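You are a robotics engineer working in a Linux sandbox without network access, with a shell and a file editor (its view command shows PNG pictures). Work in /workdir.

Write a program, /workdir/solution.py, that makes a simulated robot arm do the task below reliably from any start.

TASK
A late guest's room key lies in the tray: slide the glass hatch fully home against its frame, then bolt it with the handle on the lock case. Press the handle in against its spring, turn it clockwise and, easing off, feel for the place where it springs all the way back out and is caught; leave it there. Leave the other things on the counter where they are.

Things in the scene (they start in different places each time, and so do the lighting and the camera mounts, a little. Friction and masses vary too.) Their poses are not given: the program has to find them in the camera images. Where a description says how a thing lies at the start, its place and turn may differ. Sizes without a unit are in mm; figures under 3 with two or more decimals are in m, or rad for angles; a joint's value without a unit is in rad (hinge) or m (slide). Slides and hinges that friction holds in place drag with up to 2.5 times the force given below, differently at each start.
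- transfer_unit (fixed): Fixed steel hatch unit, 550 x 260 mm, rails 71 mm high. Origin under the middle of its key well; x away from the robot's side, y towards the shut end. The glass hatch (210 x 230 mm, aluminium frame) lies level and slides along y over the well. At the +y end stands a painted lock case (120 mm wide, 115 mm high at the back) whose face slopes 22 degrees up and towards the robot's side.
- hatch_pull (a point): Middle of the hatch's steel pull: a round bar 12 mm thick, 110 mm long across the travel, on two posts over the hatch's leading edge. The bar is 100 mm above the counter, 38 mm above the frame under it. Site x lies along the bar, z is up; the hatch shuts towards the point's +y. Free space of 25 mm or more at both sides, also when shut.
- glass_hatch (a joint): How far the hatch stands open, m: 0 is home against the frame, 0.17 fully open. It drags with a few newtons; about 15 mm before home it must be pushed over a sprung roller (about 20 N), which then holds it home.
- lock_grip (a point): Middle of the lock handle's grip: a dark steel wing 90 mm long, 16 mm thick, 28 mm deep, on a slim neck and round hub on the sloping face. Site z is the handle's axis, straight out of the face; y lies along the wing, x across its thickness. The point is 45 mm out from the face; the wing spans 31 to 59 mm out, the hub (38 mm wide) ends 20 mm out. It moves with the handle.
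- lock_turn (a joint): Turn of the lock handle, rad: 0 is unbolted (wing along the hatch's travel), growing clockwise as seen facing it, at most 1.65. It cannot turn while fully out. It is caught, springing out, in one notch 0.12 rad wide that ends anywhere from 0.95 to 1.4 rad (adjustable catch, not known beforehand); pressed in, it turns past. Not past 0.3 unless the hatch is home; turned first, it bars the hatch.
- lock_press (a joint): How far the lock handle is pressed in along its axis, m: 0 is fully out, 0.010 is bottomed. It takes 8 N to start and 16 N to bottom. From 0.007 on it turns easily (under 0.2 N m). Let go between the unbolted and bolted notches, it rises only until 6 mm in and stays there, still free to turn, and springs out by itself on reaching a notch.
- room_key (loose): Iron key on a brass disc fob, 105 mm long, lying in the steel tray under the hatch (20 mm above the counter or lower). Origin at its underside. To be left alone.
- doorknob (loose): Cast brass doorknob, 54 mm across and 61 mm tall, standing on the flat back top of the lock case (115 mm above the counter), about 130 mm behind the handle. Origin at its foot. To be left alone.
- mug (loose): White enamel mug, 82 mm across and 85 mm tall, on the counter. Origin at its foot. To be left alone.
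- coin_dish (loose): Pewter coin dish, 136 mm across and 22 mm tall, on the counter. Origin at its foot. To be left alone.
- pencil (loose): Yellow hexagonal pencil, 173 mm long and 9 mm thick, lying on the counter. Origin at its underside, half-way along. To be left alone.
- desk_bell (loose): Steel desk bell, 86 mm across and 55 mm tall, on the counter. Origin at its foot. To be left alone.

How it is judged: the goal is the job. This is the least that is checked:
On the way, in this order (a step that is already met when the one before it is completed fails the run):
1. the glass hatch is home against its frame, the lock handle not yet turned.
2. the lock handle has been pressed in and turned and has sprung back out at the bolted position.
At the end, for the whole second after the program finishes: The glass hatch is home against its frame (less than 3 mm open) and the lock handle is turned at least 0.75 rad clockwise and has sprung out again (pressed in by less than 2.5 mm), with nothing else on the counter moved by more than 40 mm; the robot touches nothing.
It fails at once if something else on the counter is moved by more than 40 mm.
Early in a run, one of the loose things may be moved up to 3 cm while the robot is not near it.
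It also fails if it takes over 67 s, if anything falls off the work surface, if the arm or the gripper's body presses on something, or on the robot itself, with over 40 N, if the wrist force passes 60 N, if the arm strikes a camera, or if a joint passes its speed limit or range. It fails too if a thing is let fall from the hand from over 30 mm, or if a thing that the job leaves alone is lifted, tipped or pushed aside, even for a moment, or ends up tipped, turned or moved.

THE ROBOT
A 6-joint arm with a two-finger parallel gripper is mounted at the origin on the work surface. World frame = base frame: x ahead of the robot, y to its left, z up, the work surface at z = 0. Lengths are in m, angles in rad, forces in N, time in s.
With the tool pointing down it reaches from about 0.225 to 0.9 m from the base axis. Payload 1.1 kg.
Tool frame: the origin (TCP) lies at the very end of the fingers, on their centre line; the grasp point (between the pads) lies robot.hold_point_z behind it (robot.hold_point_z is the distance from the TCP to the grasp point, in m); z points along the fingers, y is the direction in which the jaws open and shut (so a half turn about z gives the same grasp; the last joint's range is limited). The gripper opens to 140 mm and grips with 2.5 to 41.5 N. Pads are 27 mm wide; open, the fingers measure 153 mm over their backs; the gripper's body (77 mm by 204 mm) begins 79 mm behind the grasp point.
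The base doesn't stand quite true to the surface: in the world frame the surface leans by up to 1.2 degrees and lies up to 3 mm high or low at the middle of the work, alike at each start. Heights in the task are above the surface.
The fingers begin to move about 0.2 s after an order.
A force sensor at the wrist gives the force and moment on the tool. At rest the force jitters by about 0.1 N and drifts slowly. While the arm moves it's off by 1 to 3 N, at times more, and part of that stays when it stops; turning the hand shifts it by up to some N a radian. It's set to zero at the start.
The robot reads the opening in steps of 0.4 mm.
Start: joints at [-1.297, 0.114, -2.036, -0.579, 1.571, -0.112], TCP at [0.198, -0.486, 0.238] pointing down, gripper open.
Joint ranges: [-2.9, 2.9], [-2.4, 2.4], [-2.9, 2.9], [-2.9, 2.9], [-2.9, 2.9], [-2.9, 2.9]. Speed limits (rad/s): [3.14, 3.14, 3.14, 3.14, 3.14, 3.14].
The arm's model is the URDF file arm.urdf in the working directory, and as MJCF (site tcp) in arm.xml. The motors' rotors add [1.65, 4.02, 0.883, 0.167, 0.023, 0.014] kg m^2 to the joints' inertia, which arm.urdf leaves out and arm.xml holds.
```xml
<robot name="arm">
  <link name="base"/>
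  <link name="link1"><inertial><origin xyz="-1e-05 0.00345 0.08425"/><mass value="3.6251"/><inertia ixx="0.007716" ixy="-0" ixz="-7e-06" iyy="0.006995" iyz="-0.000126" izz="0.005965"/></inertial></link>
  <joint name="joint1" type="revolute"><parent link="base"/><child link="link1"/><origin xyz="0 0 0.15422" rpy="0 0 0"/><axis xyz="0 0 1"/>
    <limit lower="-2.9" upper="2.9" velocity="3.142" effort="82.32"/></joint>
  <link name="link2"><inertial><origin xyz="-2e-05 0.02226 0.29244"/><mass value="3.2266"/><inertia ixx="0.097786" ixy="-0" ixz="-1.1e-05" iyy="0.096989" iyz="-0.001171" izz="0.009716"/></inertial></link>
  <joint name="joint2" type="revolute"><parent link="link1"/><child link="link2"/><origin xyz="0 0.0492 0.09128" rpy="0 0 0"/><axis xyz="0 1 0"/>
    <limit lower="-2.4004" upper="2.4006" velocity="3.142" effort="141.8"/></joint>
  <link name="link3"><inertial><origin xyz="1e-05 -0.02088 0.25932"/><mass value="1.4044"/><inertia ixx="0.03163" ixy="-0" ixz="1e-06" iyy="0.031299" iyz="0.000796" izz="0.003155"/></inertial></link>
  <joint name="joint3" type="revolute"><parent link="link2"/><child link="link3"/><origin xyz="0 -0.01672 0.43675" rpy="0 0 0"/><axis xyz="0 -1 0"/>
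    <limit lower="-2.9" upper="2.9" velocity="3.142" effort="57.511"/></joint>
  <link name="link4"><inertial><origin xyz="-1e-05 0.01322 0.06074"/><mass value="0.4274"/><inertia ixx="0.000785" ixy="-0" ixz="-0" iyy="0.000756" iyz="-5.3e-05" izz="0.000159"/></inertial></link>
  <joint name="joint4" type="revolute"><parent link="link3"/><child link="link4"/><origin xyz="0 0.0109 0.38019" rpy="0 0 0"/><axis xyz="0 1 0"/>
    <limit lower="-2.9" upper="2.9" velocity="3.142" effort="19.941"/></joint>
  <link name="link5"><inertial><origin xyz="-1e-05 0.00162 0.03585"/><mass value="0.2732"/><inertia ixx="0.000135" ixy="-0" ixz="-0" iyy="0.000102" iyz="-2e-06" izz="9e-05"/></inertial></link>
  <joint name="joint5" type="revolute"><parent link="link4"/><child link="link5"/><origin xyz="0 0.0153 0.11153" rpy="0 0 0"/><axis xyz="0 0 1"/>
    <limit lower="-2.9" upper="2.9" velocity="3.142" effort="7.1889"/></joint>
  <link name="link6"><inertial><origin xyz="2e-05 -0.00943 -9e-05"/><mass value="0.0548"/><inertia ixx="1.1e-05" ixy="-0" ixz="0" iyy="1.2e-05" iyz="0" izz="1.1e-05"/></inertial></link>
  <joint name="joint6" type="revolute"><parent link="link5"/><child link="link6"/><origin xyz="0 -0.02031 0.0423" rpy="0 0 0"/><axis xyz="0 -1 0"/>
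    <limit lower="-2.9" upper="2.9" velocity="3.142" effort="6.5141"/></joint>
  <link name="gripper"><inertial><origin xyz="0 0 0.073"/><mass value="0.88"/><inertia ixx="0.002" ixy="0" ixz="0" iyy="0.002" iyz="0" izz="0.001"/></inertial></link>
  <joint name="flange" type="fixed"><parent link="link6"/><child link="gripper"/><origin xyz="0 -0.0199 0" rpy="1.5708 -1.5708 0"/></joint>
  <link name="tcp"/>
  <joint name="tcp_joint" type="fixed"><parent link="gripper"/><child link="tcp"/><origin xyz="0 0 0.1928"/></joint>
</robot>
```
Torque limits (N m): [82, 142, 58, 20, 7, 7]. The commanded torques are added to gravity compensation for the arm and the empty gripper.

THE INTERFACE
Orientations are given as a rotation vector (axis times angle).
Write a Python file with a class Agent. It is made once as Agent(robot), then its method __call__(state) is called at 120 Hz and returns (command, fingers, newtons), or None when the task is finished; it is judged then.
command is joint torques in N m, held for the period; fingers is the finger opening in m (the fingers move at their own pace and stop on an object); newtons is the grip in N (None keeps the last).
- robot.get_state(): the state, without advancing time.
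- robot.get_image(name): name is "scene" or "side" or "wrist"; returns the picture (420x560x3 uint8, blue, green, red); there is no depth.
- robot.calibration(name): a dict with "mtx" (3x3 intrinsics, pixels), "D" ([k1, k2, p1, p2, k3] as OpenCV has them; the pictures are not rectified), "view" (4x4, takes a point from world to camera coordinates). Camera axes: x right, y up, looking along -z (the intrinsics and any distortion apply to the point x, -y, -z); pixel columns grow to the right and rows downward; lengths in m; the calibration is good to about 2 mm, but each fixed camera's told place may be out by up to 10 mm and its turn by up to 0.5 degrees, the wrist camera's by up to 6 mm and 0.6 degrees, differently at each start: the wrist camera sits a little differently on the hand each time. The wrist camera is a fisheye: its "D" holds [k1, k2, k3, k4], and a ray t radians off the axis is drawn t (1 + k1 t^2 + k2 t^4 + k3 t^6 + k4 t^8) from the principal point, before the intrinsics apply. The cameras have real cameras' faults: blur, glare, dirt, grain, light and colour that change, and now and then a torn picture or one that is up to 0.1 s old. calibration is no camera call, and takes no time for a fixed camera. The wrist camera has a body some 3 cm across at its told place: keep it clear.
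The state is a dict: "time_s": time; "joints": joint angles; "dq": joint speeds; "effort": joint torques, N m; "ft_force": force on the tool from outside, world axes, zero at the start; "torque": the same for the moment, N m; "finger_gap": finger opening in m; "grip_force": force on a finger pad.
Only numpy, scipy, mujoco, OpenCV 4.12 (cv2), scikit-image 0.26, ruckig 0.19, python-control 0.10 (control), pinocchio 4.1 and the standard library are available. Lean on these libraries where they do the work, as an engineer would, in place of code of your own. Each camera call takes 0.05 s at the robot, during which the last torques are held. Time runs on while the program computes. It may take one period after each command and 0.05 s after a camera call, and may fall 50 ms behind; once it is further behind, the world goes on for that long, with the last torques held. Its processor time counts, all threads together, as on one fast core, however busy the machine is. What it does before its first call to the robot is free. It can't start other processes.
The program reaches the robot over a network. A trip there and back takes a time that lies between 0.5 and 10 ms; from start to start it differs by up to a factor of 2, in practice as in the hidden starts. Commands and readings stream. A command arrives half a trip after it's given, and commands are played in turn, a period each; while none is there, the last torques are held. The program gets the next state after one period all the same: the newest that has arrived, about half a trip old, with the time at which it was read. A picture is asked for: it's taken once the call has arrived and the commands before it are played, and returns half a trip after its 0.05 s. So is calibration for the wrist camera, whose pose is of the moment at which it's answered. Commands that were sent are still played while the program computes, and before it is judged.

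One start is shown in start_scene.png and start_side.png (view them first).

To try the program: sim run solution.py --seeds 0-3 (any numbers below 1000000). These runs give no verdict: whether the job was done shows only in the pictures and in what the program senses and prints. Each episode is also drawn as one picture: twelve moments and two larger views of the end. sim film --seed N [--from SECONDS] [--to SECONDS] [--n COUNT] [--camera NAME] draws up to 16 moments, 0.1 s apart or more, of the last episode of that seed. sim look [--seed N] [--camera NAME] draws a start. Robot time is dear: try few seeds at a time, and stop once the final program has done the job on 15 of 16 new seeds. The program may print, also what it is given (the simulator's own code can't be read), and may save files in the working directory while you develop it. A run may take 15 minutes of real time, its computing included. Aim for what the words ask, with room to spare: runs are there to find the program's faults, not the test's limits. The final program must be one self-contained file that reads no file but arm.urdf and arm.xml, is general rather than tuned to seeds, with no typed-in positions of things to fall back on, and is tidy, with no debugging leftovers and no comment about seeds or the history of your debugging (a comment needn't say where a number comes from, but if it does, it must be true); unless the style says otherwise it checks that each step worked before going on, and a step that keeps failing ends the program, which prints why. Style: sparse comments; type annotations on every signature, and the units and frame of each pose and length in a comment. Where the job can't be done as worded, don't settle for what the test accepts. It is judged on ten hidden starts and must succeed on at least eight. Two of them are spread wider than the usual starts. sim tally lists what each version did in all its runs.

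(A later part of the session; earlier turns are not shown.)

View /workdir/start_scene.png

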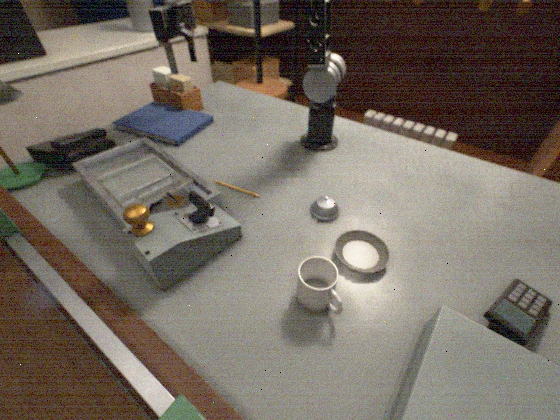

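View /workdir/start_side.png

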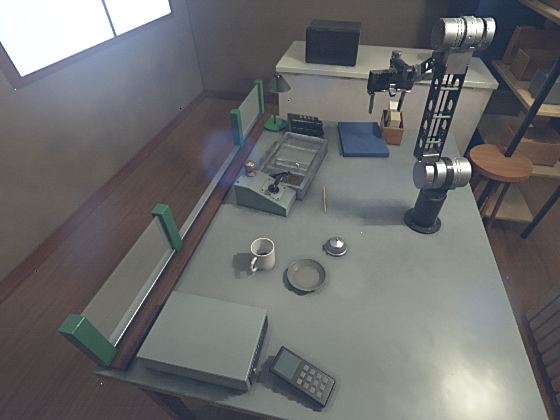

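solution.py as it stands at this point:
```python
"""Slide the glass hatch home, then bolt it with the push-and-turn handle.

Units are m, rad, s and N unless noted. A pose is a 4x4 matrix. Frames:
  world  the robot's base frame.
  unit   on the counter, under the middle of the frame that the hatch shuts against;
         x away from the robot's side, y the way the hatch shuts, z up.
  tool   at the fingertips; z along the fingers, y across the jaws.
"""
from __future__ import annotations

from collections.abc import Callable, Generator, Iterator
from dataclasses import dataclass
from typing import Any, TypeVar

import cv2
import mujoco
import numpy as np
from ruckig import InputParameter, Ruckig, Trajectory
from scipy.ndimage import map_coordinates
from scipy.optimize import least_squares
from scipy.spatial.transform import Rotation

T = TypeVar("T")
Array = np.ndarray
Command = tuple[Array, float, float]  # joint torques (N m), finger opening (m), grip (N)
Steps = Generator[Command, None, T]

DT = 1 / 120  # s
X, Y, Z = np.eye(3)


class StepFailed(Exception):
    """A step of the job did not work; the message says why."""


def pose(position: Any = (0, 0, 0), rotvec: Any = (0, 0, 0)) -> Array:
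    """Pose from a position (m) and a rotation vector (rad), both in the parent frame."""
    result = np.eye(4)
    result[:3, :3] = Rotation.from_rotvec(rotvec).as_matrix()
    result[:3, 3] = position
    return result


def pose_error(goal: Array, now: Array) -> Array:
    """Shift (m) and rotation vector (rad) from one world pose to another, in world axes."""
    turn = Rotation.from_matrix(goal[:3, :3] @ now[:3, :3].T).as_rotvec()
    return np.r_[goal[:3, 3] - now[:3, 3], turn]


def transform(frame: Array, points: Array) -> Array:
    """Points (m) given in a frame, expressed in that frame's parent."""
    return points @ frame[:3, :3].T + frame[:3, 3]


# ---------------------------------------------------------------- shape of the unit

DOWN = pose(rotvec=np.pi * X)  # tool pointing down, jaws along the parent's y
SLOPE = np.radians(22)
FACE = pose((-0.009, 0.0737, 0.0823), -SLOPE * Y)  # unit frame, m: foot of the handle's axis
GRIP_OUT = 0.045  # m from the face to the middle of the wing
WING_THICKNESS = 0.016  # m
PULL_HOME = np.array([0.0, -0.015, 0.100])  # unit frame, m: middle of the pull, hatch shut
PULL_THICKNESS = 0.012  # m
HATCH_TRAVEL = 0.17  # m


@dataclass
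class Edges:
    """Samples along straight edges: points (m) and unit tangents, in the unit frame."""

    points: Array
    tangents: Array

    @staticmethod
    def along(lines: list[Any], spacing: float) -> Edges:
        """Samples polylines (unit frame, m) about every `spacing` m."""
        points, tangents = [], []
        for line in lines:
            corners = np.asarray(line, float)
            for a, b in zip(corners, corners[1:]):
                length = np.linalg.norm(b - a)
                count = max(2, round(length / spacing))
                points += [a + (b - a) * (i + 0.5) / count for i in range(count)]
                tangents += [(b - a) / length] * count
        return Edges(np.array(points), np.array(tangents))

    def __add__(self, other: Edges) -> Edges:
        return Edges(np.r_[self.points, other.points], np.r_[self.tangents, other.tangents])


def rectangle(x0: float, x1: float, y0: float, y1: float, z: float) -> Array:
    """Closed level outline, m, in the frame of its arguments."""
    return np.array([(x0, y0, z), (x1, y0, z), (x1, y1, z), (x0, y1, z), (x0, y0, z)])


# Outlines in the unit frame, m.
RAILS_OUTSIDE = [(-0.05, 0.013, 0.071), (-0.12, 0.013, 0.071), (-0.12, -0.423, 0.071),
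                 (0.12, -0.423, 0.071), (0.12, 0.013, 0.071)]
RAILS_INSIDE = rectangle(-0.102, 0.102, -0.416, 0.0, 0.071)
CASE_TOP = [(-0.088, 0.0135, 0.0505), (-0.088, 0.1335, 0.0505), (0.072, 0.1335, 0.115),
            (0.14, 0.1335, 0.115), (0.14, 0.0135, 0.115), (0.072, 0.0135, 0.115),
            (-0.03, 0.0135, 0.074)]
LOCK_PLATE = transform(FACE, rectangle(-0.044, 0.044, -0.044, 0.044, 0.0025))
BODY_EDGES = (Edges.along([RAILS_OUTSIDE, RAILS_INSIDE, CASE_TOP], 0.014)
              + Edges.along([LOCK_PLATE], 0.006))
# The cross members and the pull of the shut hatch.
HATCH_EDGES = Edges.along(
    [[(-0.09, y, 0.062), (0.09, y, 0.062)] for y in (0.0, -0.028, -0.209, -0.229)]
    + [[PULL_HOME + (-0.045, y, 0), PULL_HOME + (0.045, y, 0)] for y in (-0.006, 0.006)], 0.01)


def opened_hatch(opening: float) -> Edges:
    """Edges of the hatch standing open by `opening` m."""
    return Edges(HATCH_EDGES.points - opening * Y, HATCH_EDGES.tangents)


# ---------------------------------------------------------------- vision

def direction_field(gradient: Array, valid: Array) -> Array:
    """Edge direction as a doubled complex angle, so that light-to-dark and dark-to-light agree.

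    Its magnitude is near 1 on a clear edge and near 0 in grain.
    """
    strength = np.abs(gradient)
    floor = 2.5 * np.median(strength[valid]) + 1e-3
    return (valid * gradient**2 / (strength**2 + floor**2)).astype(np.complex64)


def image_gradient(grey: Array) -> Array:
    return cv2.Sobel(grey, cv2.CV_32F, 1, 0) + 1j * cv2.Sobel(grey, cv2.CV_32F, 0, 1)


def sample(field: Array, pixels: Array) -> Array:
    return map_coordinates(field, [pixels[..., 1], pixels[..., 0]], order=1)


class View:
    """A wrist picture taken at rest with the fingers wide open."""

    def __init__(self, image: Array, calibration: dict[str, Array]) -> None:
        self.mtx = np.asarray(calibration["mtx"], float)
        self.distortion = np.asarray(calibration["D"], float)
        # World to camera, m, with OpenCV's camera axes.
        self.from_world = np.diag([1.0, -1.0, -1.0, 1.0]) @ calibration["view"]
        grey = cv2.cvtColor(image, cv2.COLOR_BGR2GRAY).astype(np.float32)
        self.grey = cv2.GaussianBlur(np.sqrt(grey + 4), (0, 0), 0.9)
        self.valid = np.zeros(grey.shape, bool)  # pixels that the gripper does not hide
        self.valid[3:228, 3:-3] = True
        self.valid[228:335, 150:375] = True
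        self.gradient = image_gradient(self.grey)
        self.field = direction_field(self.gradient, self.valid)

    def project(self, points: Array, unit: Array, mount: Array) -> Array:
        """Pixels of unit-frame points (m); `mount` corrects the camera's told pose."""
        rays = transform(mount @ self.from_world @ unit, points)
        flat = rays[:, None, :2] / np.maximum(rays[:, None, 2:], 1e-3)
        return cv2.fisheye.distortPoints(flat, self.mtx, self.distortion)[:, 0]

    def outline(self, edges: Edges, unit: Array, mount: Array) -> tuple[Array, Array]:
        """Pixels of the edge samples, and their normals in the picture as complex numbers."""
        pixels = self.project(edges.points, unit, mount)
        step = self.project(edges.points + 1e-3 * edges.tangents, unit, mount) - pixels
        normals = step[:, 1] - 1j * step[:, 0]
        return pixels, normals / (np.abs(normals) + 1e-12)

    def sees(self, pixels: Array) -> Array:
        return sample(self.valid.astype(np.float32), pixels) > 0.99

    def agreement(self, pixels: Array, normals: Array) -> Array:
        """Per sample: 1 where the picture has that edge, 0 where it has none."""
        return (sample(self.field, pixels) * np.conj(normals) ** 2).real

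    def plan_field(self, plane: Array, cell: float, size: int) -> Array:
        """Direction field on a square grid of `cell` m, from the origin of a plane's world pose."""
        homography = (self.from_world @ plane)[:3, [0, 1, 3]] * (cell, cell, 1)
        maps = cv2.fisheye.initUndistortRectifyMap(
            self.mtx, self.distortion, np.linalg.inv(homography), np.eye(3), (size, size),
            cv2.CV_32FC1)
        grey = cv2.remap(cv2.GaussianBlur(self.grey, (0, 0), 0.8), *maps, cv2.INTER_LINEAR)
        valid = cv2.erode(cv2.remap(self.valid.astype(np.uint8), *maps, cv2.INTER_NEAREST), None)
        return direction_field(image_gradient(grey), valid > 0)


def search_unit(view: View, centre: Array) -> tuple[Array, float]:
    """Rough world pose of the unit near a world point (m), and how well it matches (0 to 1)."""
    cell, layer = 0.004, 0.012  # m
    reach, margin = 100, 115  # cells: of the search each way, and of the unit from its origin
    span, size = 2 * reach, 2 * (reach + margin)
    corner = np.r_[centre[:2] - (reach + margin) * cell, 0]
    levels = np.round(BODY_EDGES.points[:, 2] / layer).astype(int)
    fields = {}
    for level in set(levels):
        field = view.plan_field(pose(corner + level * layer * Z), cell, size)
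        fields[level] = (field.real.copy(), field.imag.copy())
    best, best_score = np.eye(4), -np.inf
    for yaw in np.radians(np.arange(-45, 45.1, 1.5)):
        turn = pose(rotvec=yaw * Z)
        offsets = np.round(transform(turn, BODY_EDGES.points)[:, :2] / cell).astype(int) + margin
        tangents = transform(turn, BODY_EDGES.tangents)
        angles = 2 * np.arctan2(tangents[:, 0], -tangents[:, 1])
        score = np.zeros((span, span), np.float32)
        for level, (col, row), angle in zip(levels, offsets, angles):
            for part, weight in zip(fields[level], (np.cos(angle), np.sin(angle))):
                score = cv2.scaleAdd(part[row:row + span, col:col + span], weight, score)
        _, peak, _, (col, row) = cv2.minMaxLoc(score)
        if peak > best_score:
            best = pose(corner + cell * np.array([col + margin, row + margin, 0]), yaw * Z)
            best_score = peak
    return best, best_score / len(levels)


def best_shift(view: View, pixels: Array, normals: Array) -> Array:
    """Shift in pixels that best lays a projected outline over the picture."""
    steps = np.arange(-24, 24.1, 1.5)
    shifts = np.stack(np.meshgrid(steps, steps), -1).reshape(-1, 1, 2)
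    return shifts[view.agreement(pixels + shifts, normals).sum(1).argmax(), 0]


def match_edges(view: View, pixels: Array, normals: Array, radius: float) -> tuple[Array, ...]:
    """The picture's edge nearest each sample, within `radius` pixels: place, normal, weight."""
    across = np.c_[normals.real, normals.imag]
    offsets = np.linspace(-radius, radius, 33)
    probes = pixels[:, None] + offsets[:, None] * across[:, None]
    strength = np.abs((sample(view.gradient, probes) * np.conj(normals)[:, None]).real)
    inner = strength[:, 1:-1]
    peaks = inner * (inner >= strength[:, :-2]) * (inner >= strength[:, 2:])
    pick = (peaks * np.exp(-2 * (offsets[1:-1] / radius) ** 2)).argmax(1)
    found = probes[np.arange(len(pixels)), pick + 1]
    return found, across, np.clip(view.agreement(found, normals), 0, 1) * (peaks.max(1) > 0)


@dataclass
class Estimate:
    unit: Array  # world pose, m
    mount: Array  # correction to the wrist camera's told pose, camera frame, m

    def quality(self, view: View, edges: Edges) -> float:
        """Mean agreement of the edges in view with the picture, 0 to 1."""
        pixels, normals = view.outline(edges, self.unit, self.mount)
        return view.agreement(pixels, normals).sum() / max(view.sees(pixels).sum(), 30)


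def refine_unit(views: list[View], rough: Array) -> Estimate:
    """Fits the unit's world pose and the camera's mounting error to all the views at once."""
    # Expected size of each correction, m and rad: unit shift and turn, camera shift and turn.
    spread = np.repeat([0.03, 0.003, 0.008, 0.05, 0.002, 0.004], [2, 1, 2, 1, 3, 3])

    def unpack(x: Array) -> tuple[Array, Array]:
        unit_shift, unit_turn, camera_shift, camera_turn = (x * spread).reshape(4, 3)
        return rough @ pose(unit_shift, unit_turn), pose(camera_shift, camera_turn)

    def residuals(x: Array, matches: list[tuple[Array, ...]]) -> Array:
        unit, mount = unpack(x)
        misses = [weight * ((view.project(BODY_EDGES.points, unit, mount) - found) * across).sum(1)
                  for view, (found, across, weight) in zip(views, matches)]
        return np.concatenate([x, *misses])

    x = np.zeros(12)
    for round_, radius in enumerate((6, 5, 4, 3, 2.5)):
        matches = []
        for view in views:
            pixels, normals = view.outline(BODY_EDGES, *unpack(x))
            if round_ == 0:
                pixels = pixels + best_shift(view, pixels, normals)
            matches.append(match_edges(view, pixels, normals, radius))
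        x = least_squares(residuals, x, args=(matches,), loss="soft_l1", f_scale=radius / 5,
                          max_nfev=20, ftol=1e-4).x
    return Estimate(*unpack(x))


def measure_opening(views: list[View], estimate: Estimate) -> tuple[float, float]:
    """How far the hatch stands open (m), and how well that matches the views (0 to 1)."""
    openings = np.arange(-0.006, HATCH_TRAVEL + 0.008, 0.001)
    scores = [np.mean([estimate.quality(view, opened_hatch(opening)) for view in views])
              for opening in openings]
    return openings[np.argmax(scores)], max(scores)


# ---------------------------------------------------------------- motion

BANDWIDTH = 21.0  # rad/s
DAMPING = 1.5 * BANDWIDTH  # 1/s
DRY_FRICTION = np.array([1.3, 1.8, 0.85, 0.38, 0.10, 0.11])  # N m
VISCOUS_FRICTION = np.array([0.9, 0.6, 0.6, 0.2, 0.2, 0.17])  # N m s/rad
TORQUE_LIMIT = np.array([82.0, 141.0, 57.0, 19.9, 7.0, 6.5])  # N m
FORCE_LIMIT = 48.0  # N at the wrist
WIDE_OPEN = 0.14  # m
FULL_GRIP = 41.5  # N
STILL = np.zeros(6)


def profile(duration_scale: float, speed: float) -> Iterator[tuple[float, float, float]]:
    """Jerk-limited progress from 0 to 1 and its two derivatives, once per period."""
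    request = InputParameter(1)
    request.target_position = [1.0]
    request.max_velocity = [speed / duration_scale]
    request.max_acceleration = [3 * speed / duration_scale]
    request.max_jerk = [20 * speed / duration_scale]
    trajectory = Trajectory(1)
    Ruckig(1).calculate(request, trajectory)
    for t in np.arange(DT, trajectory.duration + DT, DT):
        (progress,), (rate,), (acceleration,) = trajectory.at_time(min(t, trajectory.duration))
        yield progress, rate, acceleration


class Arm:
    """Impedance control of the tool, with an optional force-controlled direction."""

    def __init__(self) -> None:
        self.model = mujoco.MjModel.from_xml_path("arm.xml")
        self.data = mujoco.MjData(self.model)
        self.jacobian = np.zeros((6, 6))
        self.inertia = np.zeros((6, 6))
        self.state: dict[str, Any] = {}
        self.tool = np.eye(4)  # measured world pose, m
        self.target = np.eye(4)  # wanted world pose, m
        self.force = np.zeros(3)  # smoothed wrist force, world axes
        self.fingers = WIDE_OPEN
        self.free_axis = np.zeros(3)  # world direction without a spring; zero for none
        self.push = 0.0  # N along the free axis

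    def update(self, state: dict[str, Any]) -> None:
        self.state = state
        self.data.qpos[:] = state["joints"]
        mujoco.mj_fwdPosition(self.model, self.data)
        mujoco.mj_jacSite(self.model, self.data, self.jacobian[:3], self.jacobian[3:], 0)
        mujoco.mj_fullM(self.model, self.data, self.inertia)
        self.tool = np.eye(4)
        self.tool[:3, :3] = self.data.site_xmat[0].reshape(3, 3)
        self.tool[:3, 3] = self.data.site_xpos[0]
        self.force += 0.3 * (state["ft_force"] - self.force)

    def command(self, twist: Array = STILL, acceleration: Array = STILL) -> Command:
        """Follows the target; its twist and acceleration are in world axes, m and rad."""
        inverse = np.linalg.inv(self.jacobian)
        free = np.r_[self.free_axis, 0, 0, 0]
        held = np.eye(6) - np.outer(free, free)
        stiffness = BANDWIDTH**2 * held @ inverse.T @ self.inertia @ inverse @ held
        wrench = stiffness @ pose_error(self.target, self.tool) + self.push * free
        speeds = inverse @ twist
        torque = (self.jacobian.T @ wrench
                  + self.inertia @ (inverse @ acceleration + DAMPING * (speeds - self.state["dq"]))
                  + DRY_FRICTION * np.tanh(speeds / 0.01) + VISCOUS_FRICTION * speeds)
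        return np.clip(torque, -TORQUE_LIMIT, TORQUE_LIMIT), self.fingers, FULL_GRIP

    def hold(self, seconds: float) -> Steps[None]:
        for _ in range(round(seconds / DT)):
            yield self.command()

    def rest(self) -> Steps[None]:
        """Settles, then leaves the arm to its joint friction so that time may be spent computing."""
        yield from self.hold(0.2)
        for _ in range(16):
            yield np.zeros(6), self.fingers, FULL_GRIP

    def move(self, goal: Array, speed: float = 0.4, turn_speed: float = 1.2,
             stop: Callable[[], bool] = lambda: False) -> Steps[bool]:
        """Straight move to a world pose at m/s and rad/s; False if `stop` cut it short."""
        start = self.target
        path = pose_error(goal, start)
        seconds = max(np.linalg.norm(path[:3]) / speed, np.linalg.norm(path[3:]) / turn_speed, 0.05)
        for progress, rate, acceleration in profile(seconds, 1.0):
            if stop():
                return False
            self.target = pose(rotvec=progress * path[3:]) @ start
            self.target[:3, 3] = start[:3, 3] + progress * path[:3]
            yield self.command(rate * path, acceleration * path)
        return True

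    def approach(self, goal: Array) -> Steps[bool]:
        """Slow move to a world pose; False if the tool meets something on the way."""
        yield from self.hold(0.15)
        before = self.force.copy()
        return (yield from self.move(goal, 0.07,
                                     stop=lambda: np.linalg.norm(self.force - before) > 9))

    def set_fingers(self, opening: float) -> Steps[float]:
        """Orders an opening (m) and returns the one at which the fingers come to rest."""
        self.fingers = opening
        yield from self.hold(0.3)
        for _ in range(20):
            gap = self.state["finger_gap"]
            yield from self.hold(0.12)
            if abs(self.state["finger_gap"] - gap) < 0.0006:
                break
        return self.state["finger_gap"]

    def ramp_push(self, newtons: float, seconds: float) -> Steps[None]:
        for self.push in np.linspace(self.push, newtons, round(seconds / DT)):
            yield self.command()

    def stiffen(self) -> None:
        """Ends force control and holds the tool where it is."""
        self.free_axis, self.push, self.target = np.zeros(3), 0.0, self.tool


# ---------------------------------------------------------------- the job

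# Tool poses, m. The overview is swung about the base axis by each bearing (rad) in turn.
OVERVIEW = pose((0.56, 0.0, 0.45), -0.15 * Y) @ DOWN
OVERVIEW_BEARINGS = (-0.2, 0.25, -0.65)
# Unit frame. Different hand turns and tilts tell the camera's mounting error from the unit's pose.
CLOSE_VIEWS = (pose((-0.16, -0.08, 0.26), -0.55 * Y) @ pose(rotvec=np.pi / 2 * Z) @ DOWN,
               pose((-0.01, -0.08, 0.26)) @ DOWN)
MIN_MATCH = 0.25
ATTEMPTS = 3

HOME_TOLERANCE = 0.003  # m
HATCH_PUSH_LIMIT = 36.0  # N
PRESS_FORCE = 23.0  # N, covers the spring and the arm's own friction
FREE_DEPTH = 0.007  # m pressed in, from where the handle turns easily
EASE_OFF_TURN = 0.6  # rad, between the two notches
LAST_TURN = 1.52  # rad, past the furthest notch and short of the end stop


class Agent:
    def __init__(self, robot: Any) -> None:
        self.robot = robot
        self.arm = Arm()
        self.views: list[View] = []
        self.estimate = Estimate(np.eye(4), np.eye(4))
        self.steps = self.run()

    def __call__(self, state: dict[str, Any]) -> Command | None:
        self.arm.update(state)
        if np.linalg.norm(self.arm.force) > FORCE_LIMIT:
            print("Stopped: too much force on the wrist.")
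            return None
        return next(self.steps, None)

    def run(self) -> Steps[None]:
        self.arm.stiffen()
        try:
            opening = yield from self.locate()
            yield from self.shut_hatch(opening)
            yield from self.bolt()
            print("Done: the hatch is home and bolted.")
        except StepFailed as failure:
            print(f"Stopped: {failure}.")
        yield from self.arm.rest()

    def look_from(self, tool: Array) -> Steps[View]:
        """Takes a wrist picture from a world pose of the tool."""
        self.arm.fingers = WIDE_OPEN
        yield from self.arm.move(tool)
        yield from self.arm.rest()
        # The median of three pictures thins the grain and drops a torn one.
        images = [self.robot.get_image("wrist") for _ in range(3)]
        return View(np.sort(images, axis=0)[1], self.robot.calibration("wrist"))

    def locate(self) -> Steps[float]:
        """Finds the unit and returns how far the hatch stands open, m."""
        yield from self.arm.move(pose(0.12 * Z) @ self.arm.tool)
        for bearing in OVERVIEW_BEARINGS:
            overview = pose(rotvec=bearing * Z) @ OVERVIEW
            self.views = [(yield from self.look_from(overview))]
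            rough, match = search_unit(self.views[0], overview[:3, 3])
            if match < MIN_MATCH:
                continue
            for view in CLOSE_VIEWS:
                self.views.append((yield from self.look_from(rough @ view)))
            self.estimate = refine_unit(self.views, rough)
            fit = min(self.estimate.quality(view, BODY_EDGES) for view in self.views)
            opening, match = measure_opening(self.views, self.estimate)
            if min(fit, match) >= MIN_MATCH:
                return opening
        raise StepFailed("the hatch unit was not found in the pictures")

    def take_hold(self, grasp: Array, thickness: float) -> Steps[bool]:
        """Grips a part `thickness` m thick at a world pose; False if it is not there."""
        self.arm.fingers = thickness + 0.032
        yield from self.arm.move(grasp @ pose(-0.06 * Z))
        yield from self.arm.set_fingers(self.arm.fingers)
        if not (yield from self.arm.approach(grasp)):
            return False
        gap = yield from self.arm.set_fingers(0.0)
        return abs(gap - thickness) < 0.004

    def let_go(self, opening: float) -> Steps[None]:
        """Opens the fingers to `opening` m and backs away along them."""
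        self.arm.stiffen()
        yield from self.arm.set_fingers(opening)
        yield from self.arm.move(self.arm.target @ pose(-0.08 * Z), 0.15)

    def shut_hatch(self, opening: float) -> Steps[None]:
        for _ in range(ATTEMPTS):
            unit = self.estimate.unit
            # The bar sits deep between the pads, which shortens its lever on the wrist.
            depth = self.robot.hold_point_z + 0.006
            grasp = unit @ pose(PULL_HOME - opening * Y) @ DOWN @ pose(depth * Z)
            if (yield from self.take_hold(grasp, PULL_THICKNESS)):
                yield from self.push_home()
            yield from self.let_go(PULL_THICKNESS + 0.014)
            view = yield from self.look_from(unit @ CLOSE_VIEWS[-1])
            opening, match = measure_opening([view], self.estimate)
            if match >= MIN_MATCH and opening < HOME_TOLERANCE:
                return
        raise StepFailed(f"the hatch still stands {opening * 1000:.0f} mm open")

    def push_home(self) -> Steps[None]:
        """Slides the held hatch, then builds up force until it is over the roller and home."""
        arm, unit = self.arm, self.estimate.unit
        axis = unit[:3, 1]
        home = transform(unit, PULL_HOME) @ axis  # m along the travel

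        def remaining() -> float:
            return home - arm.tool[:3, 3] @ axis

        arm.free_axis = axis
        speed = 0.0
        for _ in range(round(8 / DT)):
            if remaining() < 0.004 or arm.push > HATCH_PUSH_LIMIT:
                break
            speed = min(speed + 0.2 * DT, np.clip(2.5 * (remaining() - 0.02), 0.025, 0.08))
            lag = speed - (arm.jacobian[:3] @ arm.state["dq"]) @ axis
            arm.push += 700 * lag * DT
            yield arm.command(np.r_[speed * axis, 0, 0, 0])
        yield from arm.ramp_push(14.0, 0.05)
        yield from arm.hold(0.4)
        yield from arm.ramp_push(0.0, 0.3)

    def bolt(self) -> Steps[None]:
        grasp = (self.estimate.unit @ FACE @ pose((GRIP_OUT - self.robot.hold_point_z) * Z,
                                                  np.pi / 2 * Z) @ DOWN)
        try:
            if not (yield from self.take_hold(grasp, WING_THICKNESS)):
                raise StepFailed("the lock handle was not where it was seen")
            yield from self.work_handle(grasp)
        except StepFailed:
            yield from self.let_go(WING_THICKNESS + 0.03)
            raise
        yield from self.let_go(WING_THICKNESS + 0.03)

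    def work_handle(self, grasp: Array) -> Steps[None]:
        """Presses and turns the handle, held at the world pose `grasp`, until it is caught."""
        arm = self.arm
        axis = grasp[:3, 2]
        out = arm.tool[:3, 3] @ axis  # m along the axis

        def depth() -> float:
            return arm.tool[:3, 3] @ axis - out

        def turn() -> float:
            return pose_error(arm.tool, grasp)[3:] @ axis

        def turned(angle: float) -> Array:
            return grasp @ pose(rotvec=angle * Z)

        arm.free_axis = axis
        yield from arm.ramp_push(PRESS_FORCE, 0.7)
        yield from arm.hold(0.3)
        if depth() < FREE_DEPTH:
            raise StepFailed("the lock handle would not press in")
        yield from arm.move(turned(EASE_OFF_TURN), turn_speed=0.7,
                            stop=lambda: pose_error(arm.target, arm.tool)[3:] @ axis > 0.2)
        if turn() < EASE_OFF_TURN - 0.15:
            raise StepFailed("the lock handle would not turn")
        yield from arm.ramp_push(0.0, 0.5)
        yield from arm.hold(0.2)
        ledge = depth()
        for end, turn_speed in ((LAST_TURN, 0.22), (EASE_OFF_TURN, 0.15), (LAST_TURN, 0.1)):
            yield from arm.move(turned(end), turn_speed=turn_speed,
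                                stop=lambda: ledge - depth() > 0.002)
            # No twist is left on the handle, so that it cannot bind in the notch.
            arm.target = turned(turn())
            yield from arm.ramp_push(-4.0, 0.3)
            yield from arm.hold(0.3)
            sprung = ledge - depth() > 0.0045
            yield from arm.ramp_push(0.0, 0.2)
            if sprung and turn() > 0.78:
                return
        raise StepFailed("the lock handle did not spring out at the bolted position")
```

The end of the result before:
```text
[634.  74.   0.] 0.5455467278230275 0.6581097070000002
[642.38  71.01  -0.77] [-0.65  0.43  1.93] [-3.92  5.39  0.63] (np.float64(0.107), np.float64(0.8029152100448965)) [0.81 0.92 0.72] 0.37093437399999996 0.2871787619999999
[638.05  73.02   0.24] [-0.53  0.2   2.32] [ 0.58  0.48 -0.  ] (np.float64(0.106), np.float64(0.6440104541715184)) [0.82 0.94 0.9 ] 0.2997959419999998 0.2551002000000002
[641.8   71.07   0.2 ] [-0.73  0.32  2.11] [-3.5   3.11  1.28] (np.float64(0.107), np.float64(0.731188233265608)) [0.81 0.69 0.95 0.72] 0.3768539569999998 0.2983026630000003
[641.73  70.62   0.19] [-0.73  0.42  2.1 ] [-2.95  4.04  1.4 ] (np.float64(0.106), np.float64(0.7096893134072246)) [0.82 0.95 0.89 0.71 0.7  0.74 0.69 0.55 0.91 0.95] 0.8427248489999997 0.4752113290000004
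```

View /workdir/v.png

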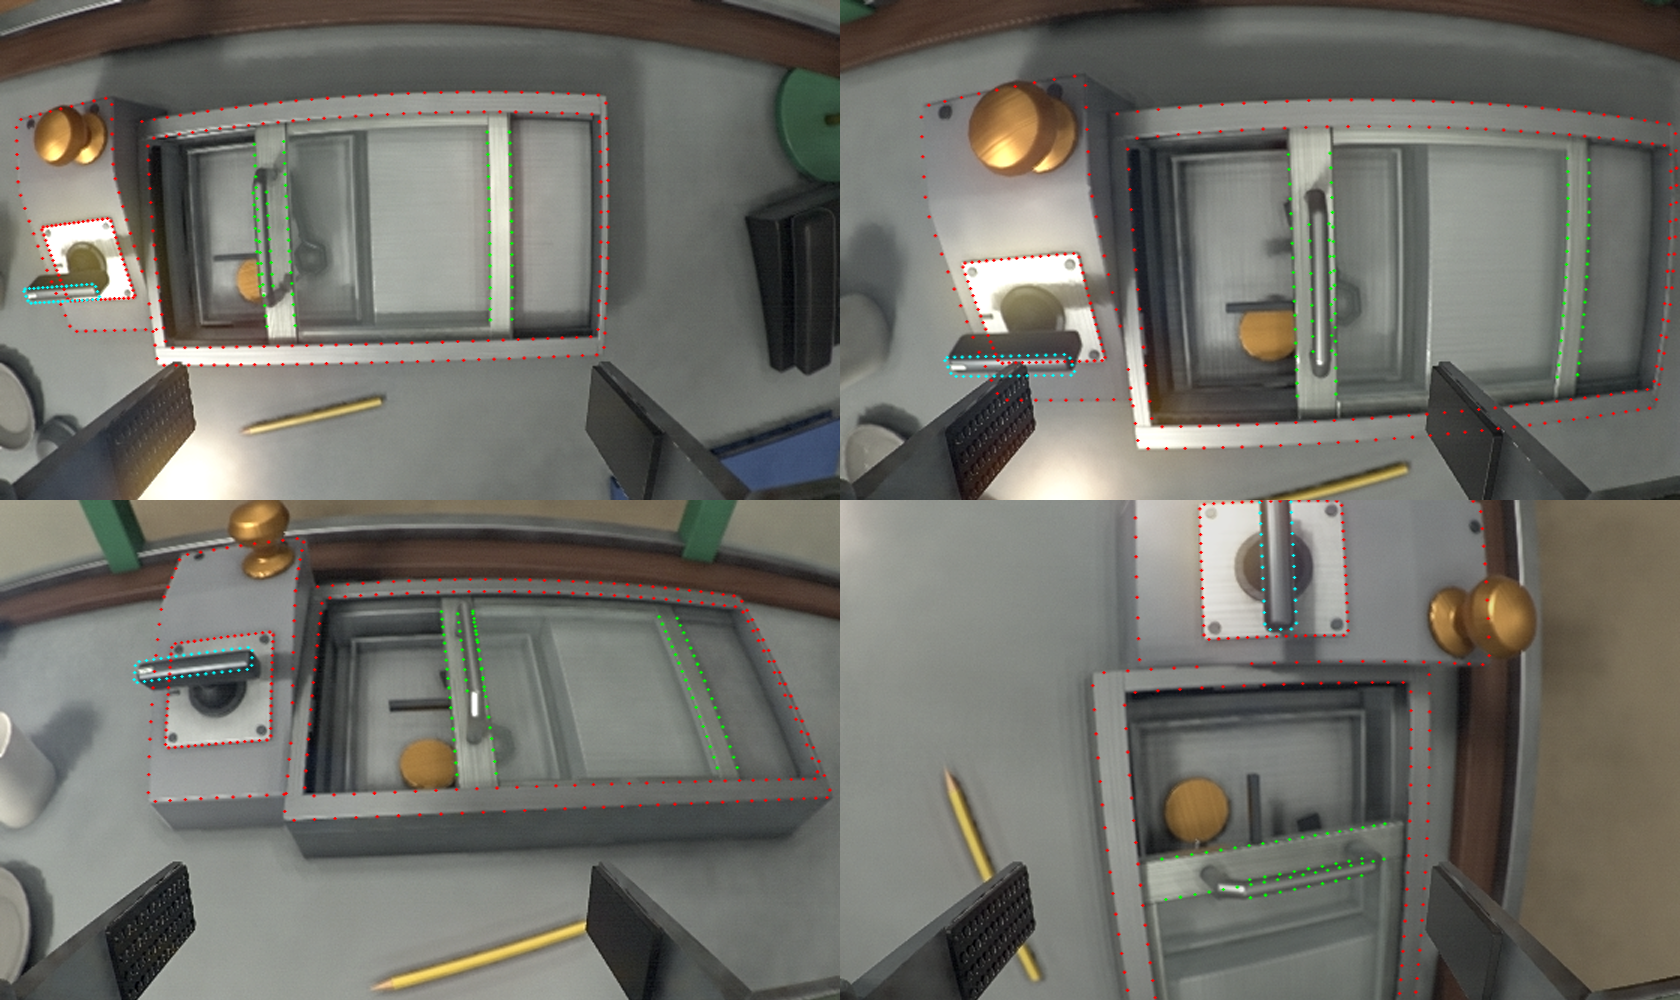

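```bash
cd /workdir; cat > dbg_tail.py <<'E'

import pickle,glob,time as _t
np.set_printoptions(precision=2,suppress=True,linewidth=150)
_A=Agent;_V=View;PICS=[]
class View(_V):
    def __init__(s,im,cal): super().__init__(im,cal);PICS.append((im,cal))
def _wrap(f,show):
    def g(*a):
        r=f(*a);print(f.__name__,show(r,a));return r
    return g
search_unit=_wrap(search_unit,lambda r,a:(r[0][:3,3]*1e3,round(r[1],2)))
refine_unit=_wrap(refine_unit,lambda e,a:(e.unit[:3,3]*1e3,Rotation.from_matrix(e.unit[:3,:3]).as_euler('xyz',degrees=True),e.mount[:3,3]*1e3,np.array([e.quality(v,BODY_EDGES) for v in a[0]])))
measure_opening=_wrap(measure_opening,lambda r,a:(round(float(r[0])*1e3,1),round(float(r[1]),2)))
class Agent(_A):
    def __init__(s,r): super().__init__(r);s.log=[];PICS.clear()
    def take_hold(s,g,t):
        ok=yield from super().take_hold(g,t)
        print('hold',ok,'t',round(s.arm.state['time_s'],1),'gap',s.arm.state['finger_gap'],'off',(np.linalg.inv(g)@s.arm.tool)[:3,3]*1e3,'F',s.arm.force@g[:3,:3]);return ok
    def __call__(s,st):
        c=super().__call__(st);a=s.arm
        s.log.append(dict(st,tool=a.tool,target=a.target,push=a.push,free=a.free_axis,tau=c[0] if c else np.zeros(6)))
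        if c is None:
            n=f"data/r{len(glob.glob('data/r*.pkl'))}_{int(abs(s.estimate.unit[0,3])*1e4)}.pkl";print(n)
            pickle.dump((PICS,s.log,s.estimate.unit,s.estimate.mount),open(n,'wb'))
        return c
E
cat > plot.py <<'E'
import pickle,sys,numpy as np,solution as S,matplotlib;matplotlib.use('Agg');import matplotlib.pyplot as P
f,A=P.subplots(6,2,figsize=(18,14))
for fn in sys.argv[1:]:
    pics,L,U,M=pickle.load(open(fn,'rb'));g=lambda k:np.array([l[k] for l in L])
    t=g('time_s');Tl=g('tool');fr=g('free');F=g('ft_force')
    for c,(k,B) in enumerate([(fr@U[:3,1]>.9,U@S.pose(S.PULL_HOME)),(fr[:,2]<-.5,U@S.FACE@S.pose(.0335*S.Z,np.pi/2*S.Z)@S.DOWN)]):
        if not k.any():continue
        i=np.flatnonzero(k);k=slice(i[0]-120,i[-1]+120);tt=t[k]-t[i[0]];R=np.linalg.inv(B)@Tl[k]
        if c==0: A[0,c].plot(tt,np.maximum(R[:,1,3]*1e3,-40));A[1,c].plot(tt,np.gradient(R[:,1,3])*120)
        else: A[0,c].plot(tt,R[:,2,3]*1e3);A[1,c].plot(tt,np.arctan2(R[:,1,0],R[:,0,0]))
        A[2,c].plot(tt,F[k]@B[:3,:3]);A[2,c].plot(tt,-g('push')[k],'k')
        A[3,c].plot(tt,R[:,[0,2-c],3]*1e3);A[4,c].plot(tt,g('tau')[k][:,4+c]);A[4,c].plot(tt,g('torque')[k]@B[:3,2]);A[5,c].plot(tt,g('finger_gap')[k]*1e3);A[5,c].plot(tt,g('grip_force')[k])
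for a in A.flat:a.grid()
P.tight_layout();P.savefig('v.png',dpi=90)
E
cat solution.py dbg_tail.py > dbg.py; sim run dbg.py --seeds 1; python plot.py data/r0*.pkl
```

View /workdir/v.png

```text
seed 1: ran (33.62 s, 0.7 s of it while the program computed)
  peaks (forces smoothed over 0.04 s; joint_speed as a share of its limit): {'wrist_N': 19.86, 'joint_speed': 0.42}
  printed:
    search_unit (array([636.84,  76.75,   0.  ]), 0.6)
    refine_unit (array([642.63,  71.23,  -1.43]), array([-0.51,  0.64,  1.88]), array([-4.59,  6.38, -0.07]), array([0.84, 0.85, 0.7 ]))
    measure_opening (106.0, 0.81)
    hold True t 11.8 gap 0.01143 off [ 0.17 -0.14 -0.3 ] F [3.5  0.55 2.98]
    measure_opening (4.0, 0.9)
    hold True t 21.4 gap 0.01143 off [ 0.07 -0.01 -0.27] F [1.52 0.35 1.15]
    measure_opening (4.0, 0.88)
    hold True t 28.3 gap 0.01143 off [ 0.03  0.   -0.25] F [ 0.55 -0.37  0.02]
    measure_opening (4.0, 0.9)
    Stopped: the hatch still stands 4 mm open.
    data/r0_6426.pkl
seed 1 drawn, picture: /workdir/pics/film_3_1.png
1 run
```

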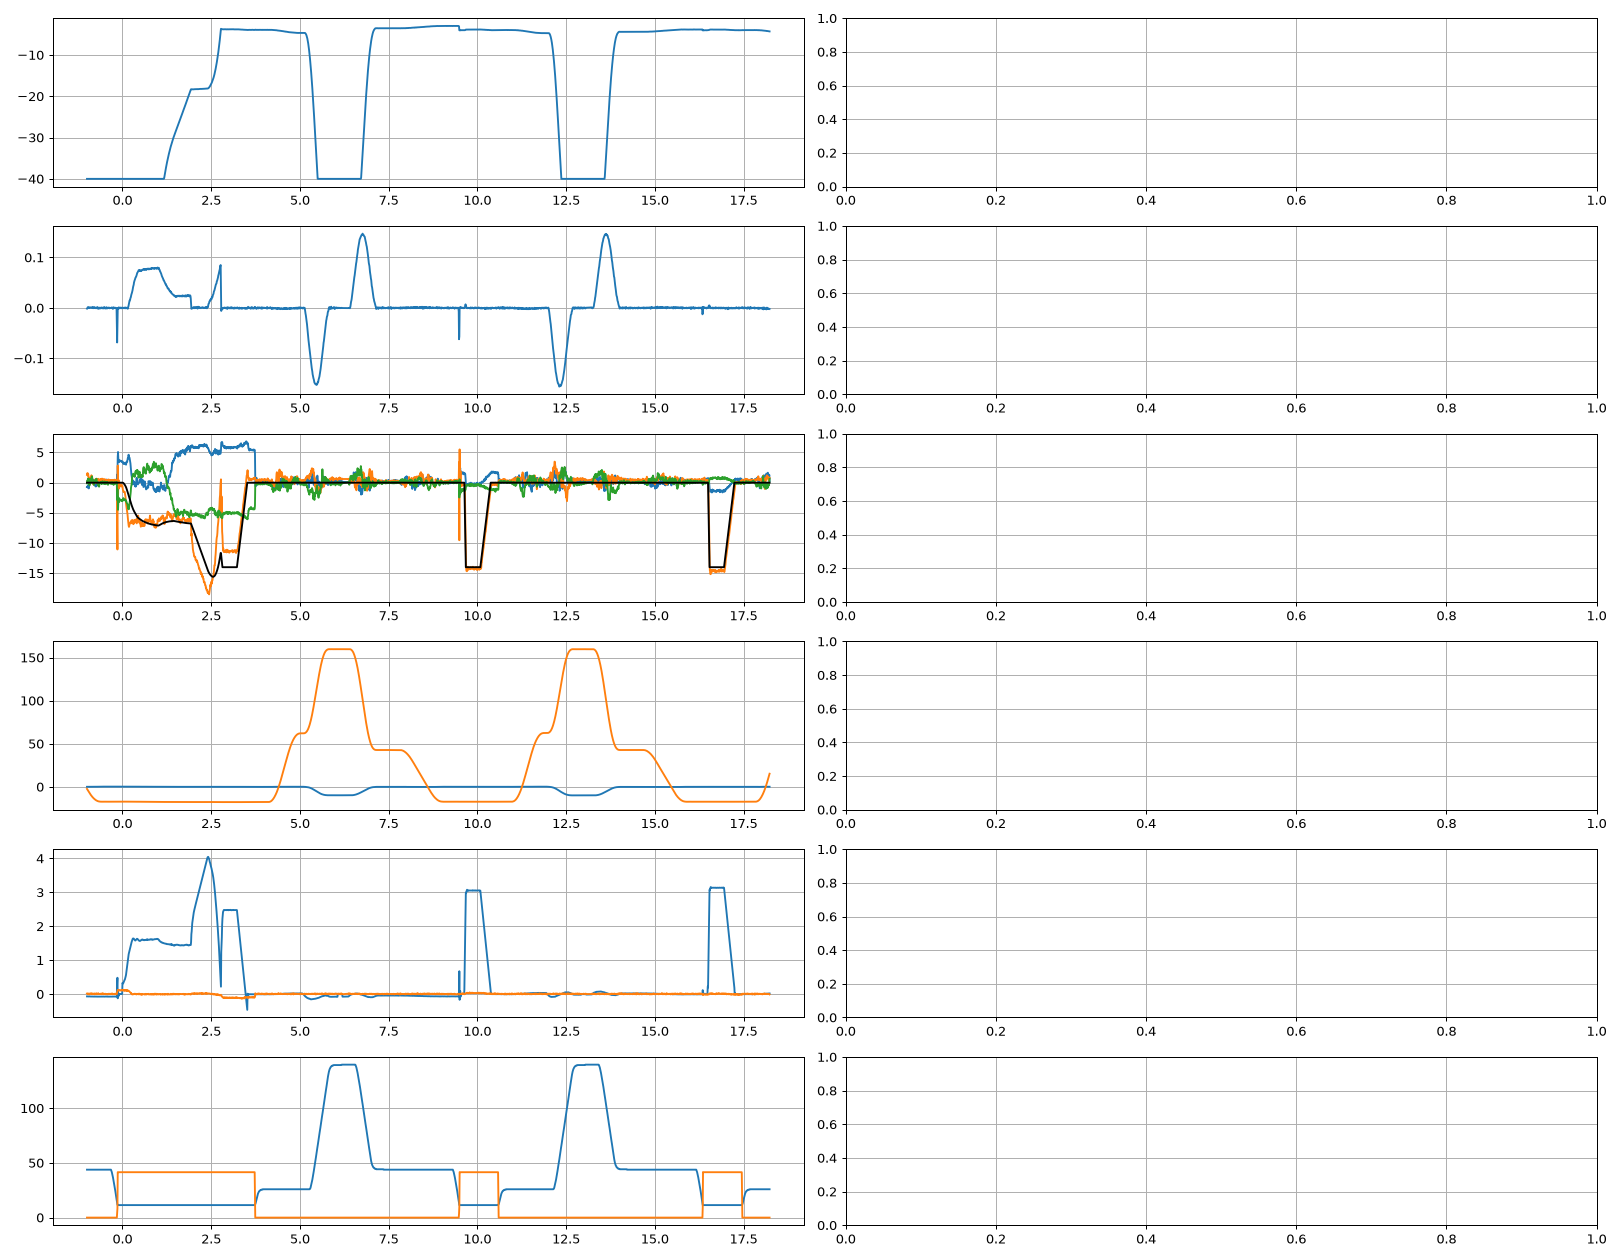

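```bash
cd /workdir; python -c "
import pickle,glob,cv2,numpy as np
p=pickle.load(open(glob.glob('data/r0*')[0],'rb'))[0]
cv2.imwrite('v.png',np.hstack([cv2.resize(np.clip(p[i][0][20:270,60:300]*1.8,0,255).astype(np.uint8),None,fx=3.5,fy=3.5,interpolation=cv2.INTER_CUBIC) for i in (2,3)]))"
```

View /workdir/v.png

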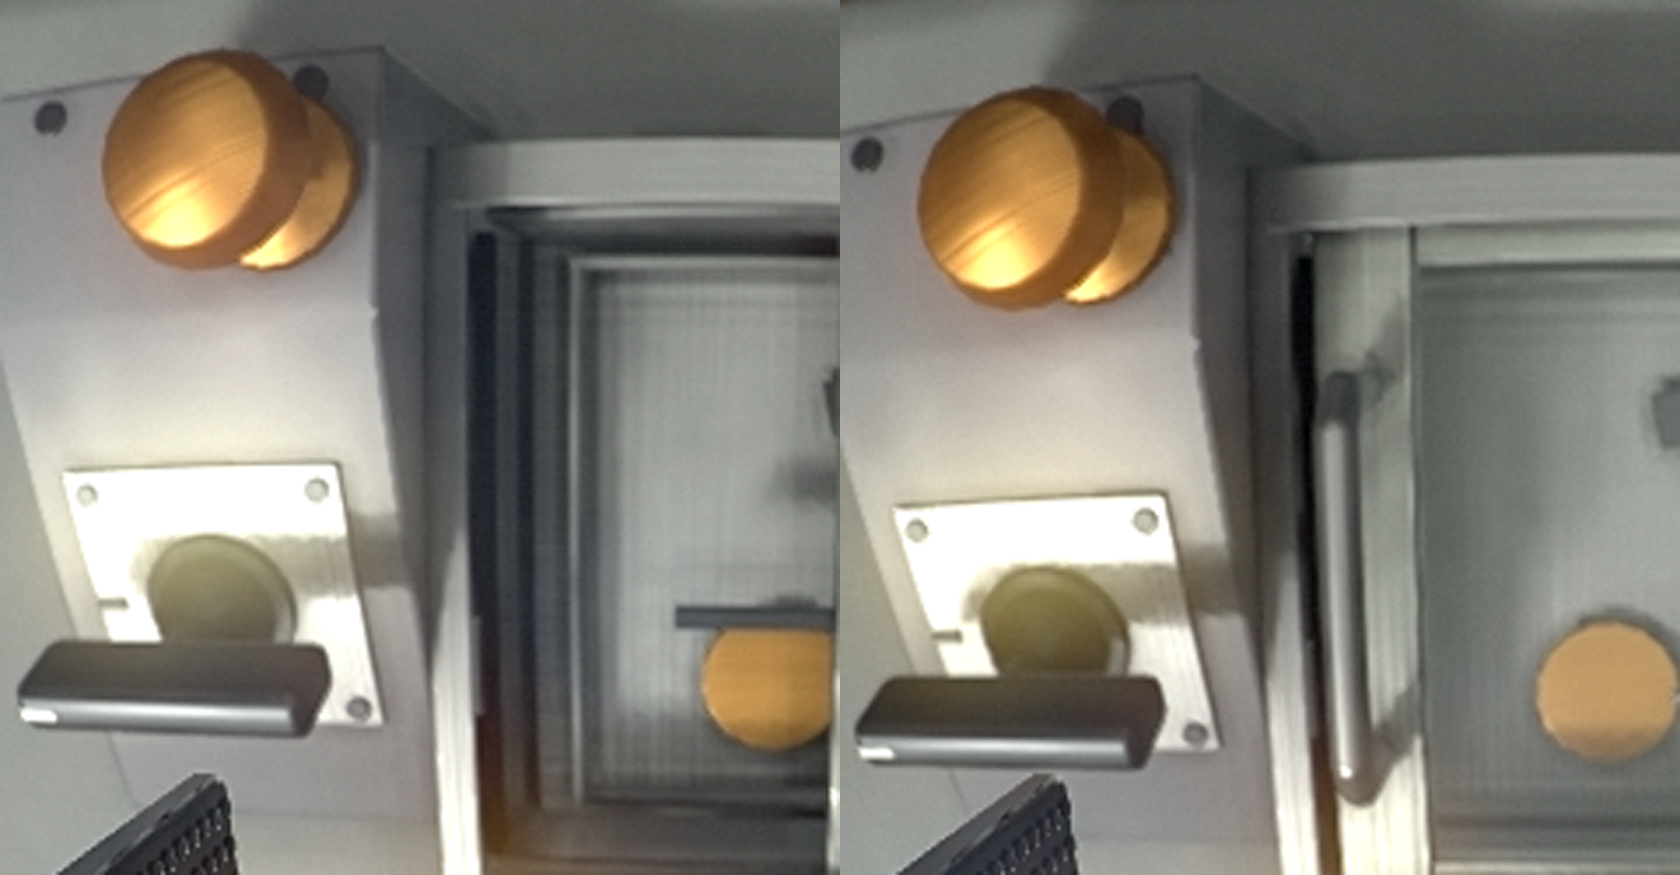

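```bash
cd /workdir; sed -i 's/PULL_HOME = np.array(\[0.0, -0.015,/PULL_HOME = np.array([0.0, -0.019,/; s/for y in (0.0, -0.028, -0.209, -0.229)/for y in (-0.004, -0.032, -0.213, -0.233)/' solution.py; cat solution.py dbg_tail.py > dbg.py; sim run dbg.py --seeds 0,2; python plot.py data/r[12]_*.pkl
```

View /workdir/v.png

```text
seed 0: ran (35.99 s, 0.82 s of it while the program computed)
  peaks (forces smoothed over 0.04 s; joint_speed as a share of its limit): {'wrist_N': 41.27, 'joint_speed': 0.43}
  printed:
    search_unit (array([608.84, -55.25,   0.  ]), 0.42)
    refine_unit (array([605.83, -65.63,  -3.78]), array([-0.36, -0.19, -6.76]), array([-4.96, -0.99, -9.09]), array([0.62, 0.57, 0.61]))
    measure_opening (141.0, 0.72)
    hold True t 11.8 gap 0.010668 off [ 1.44 -7.09  0.37] F [-3.16 -3.19 -2.64]
    measure_opening (14.0, 0.83)
    hold True t 22.0 gap 0.010668 off [ 0.47 -8.37  0.1 ] F [-5.19 -3.17 -4.48]
    measure_opening (14.0, 0.84)
    hold True t 29.8 gap 0.010668 off [ 0.37 -8.53  0.18] F [-5.11 -3.45 -4.08]
    measure_opening (14.0, 0.83)
    Stopped: the hatch still stands 14 mm open.
    data/r2_6058.pkl
seed 2: ran (26.97 s, 0.95 s of it while the program computed)
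  peaks (forces smoothed over 0.04 s; joint_speed as a share of its limit): {'wrist_N': 16.87, 'joint_speed': 0.41}
  printed:
    search_unit (array([640.84,  56.75,   0.  ]), 0.57)
    refine_unit (array([648.75,  60.47,  -2.46]), array([-0.71,  0.62, -2.84]), array([0.86, 7.64, 1.88]), array([0.71, 0.83, 0.62]))
    measure_opening (98.0, 0.85)
    hold True t 12.0 gap 0.01143 off [ 0.03  0.41 -0.26] F [2.92 0.85 2.02]
    measure_opening (1.0, 0.86)
    hold True t 22.6 gap 0.016002 off [-0.42 -0.81  0.1 ] F [-0.92 -4.12 -5.88]
    Stopped: the lock handle would not press in.
    data/r1_6487.pkl
seed 0 drawn, picture: /workdir/pics/film_5_0.png
seed 2 drawn, picture: /workdir/pics/film_5_2.png
2 run
```

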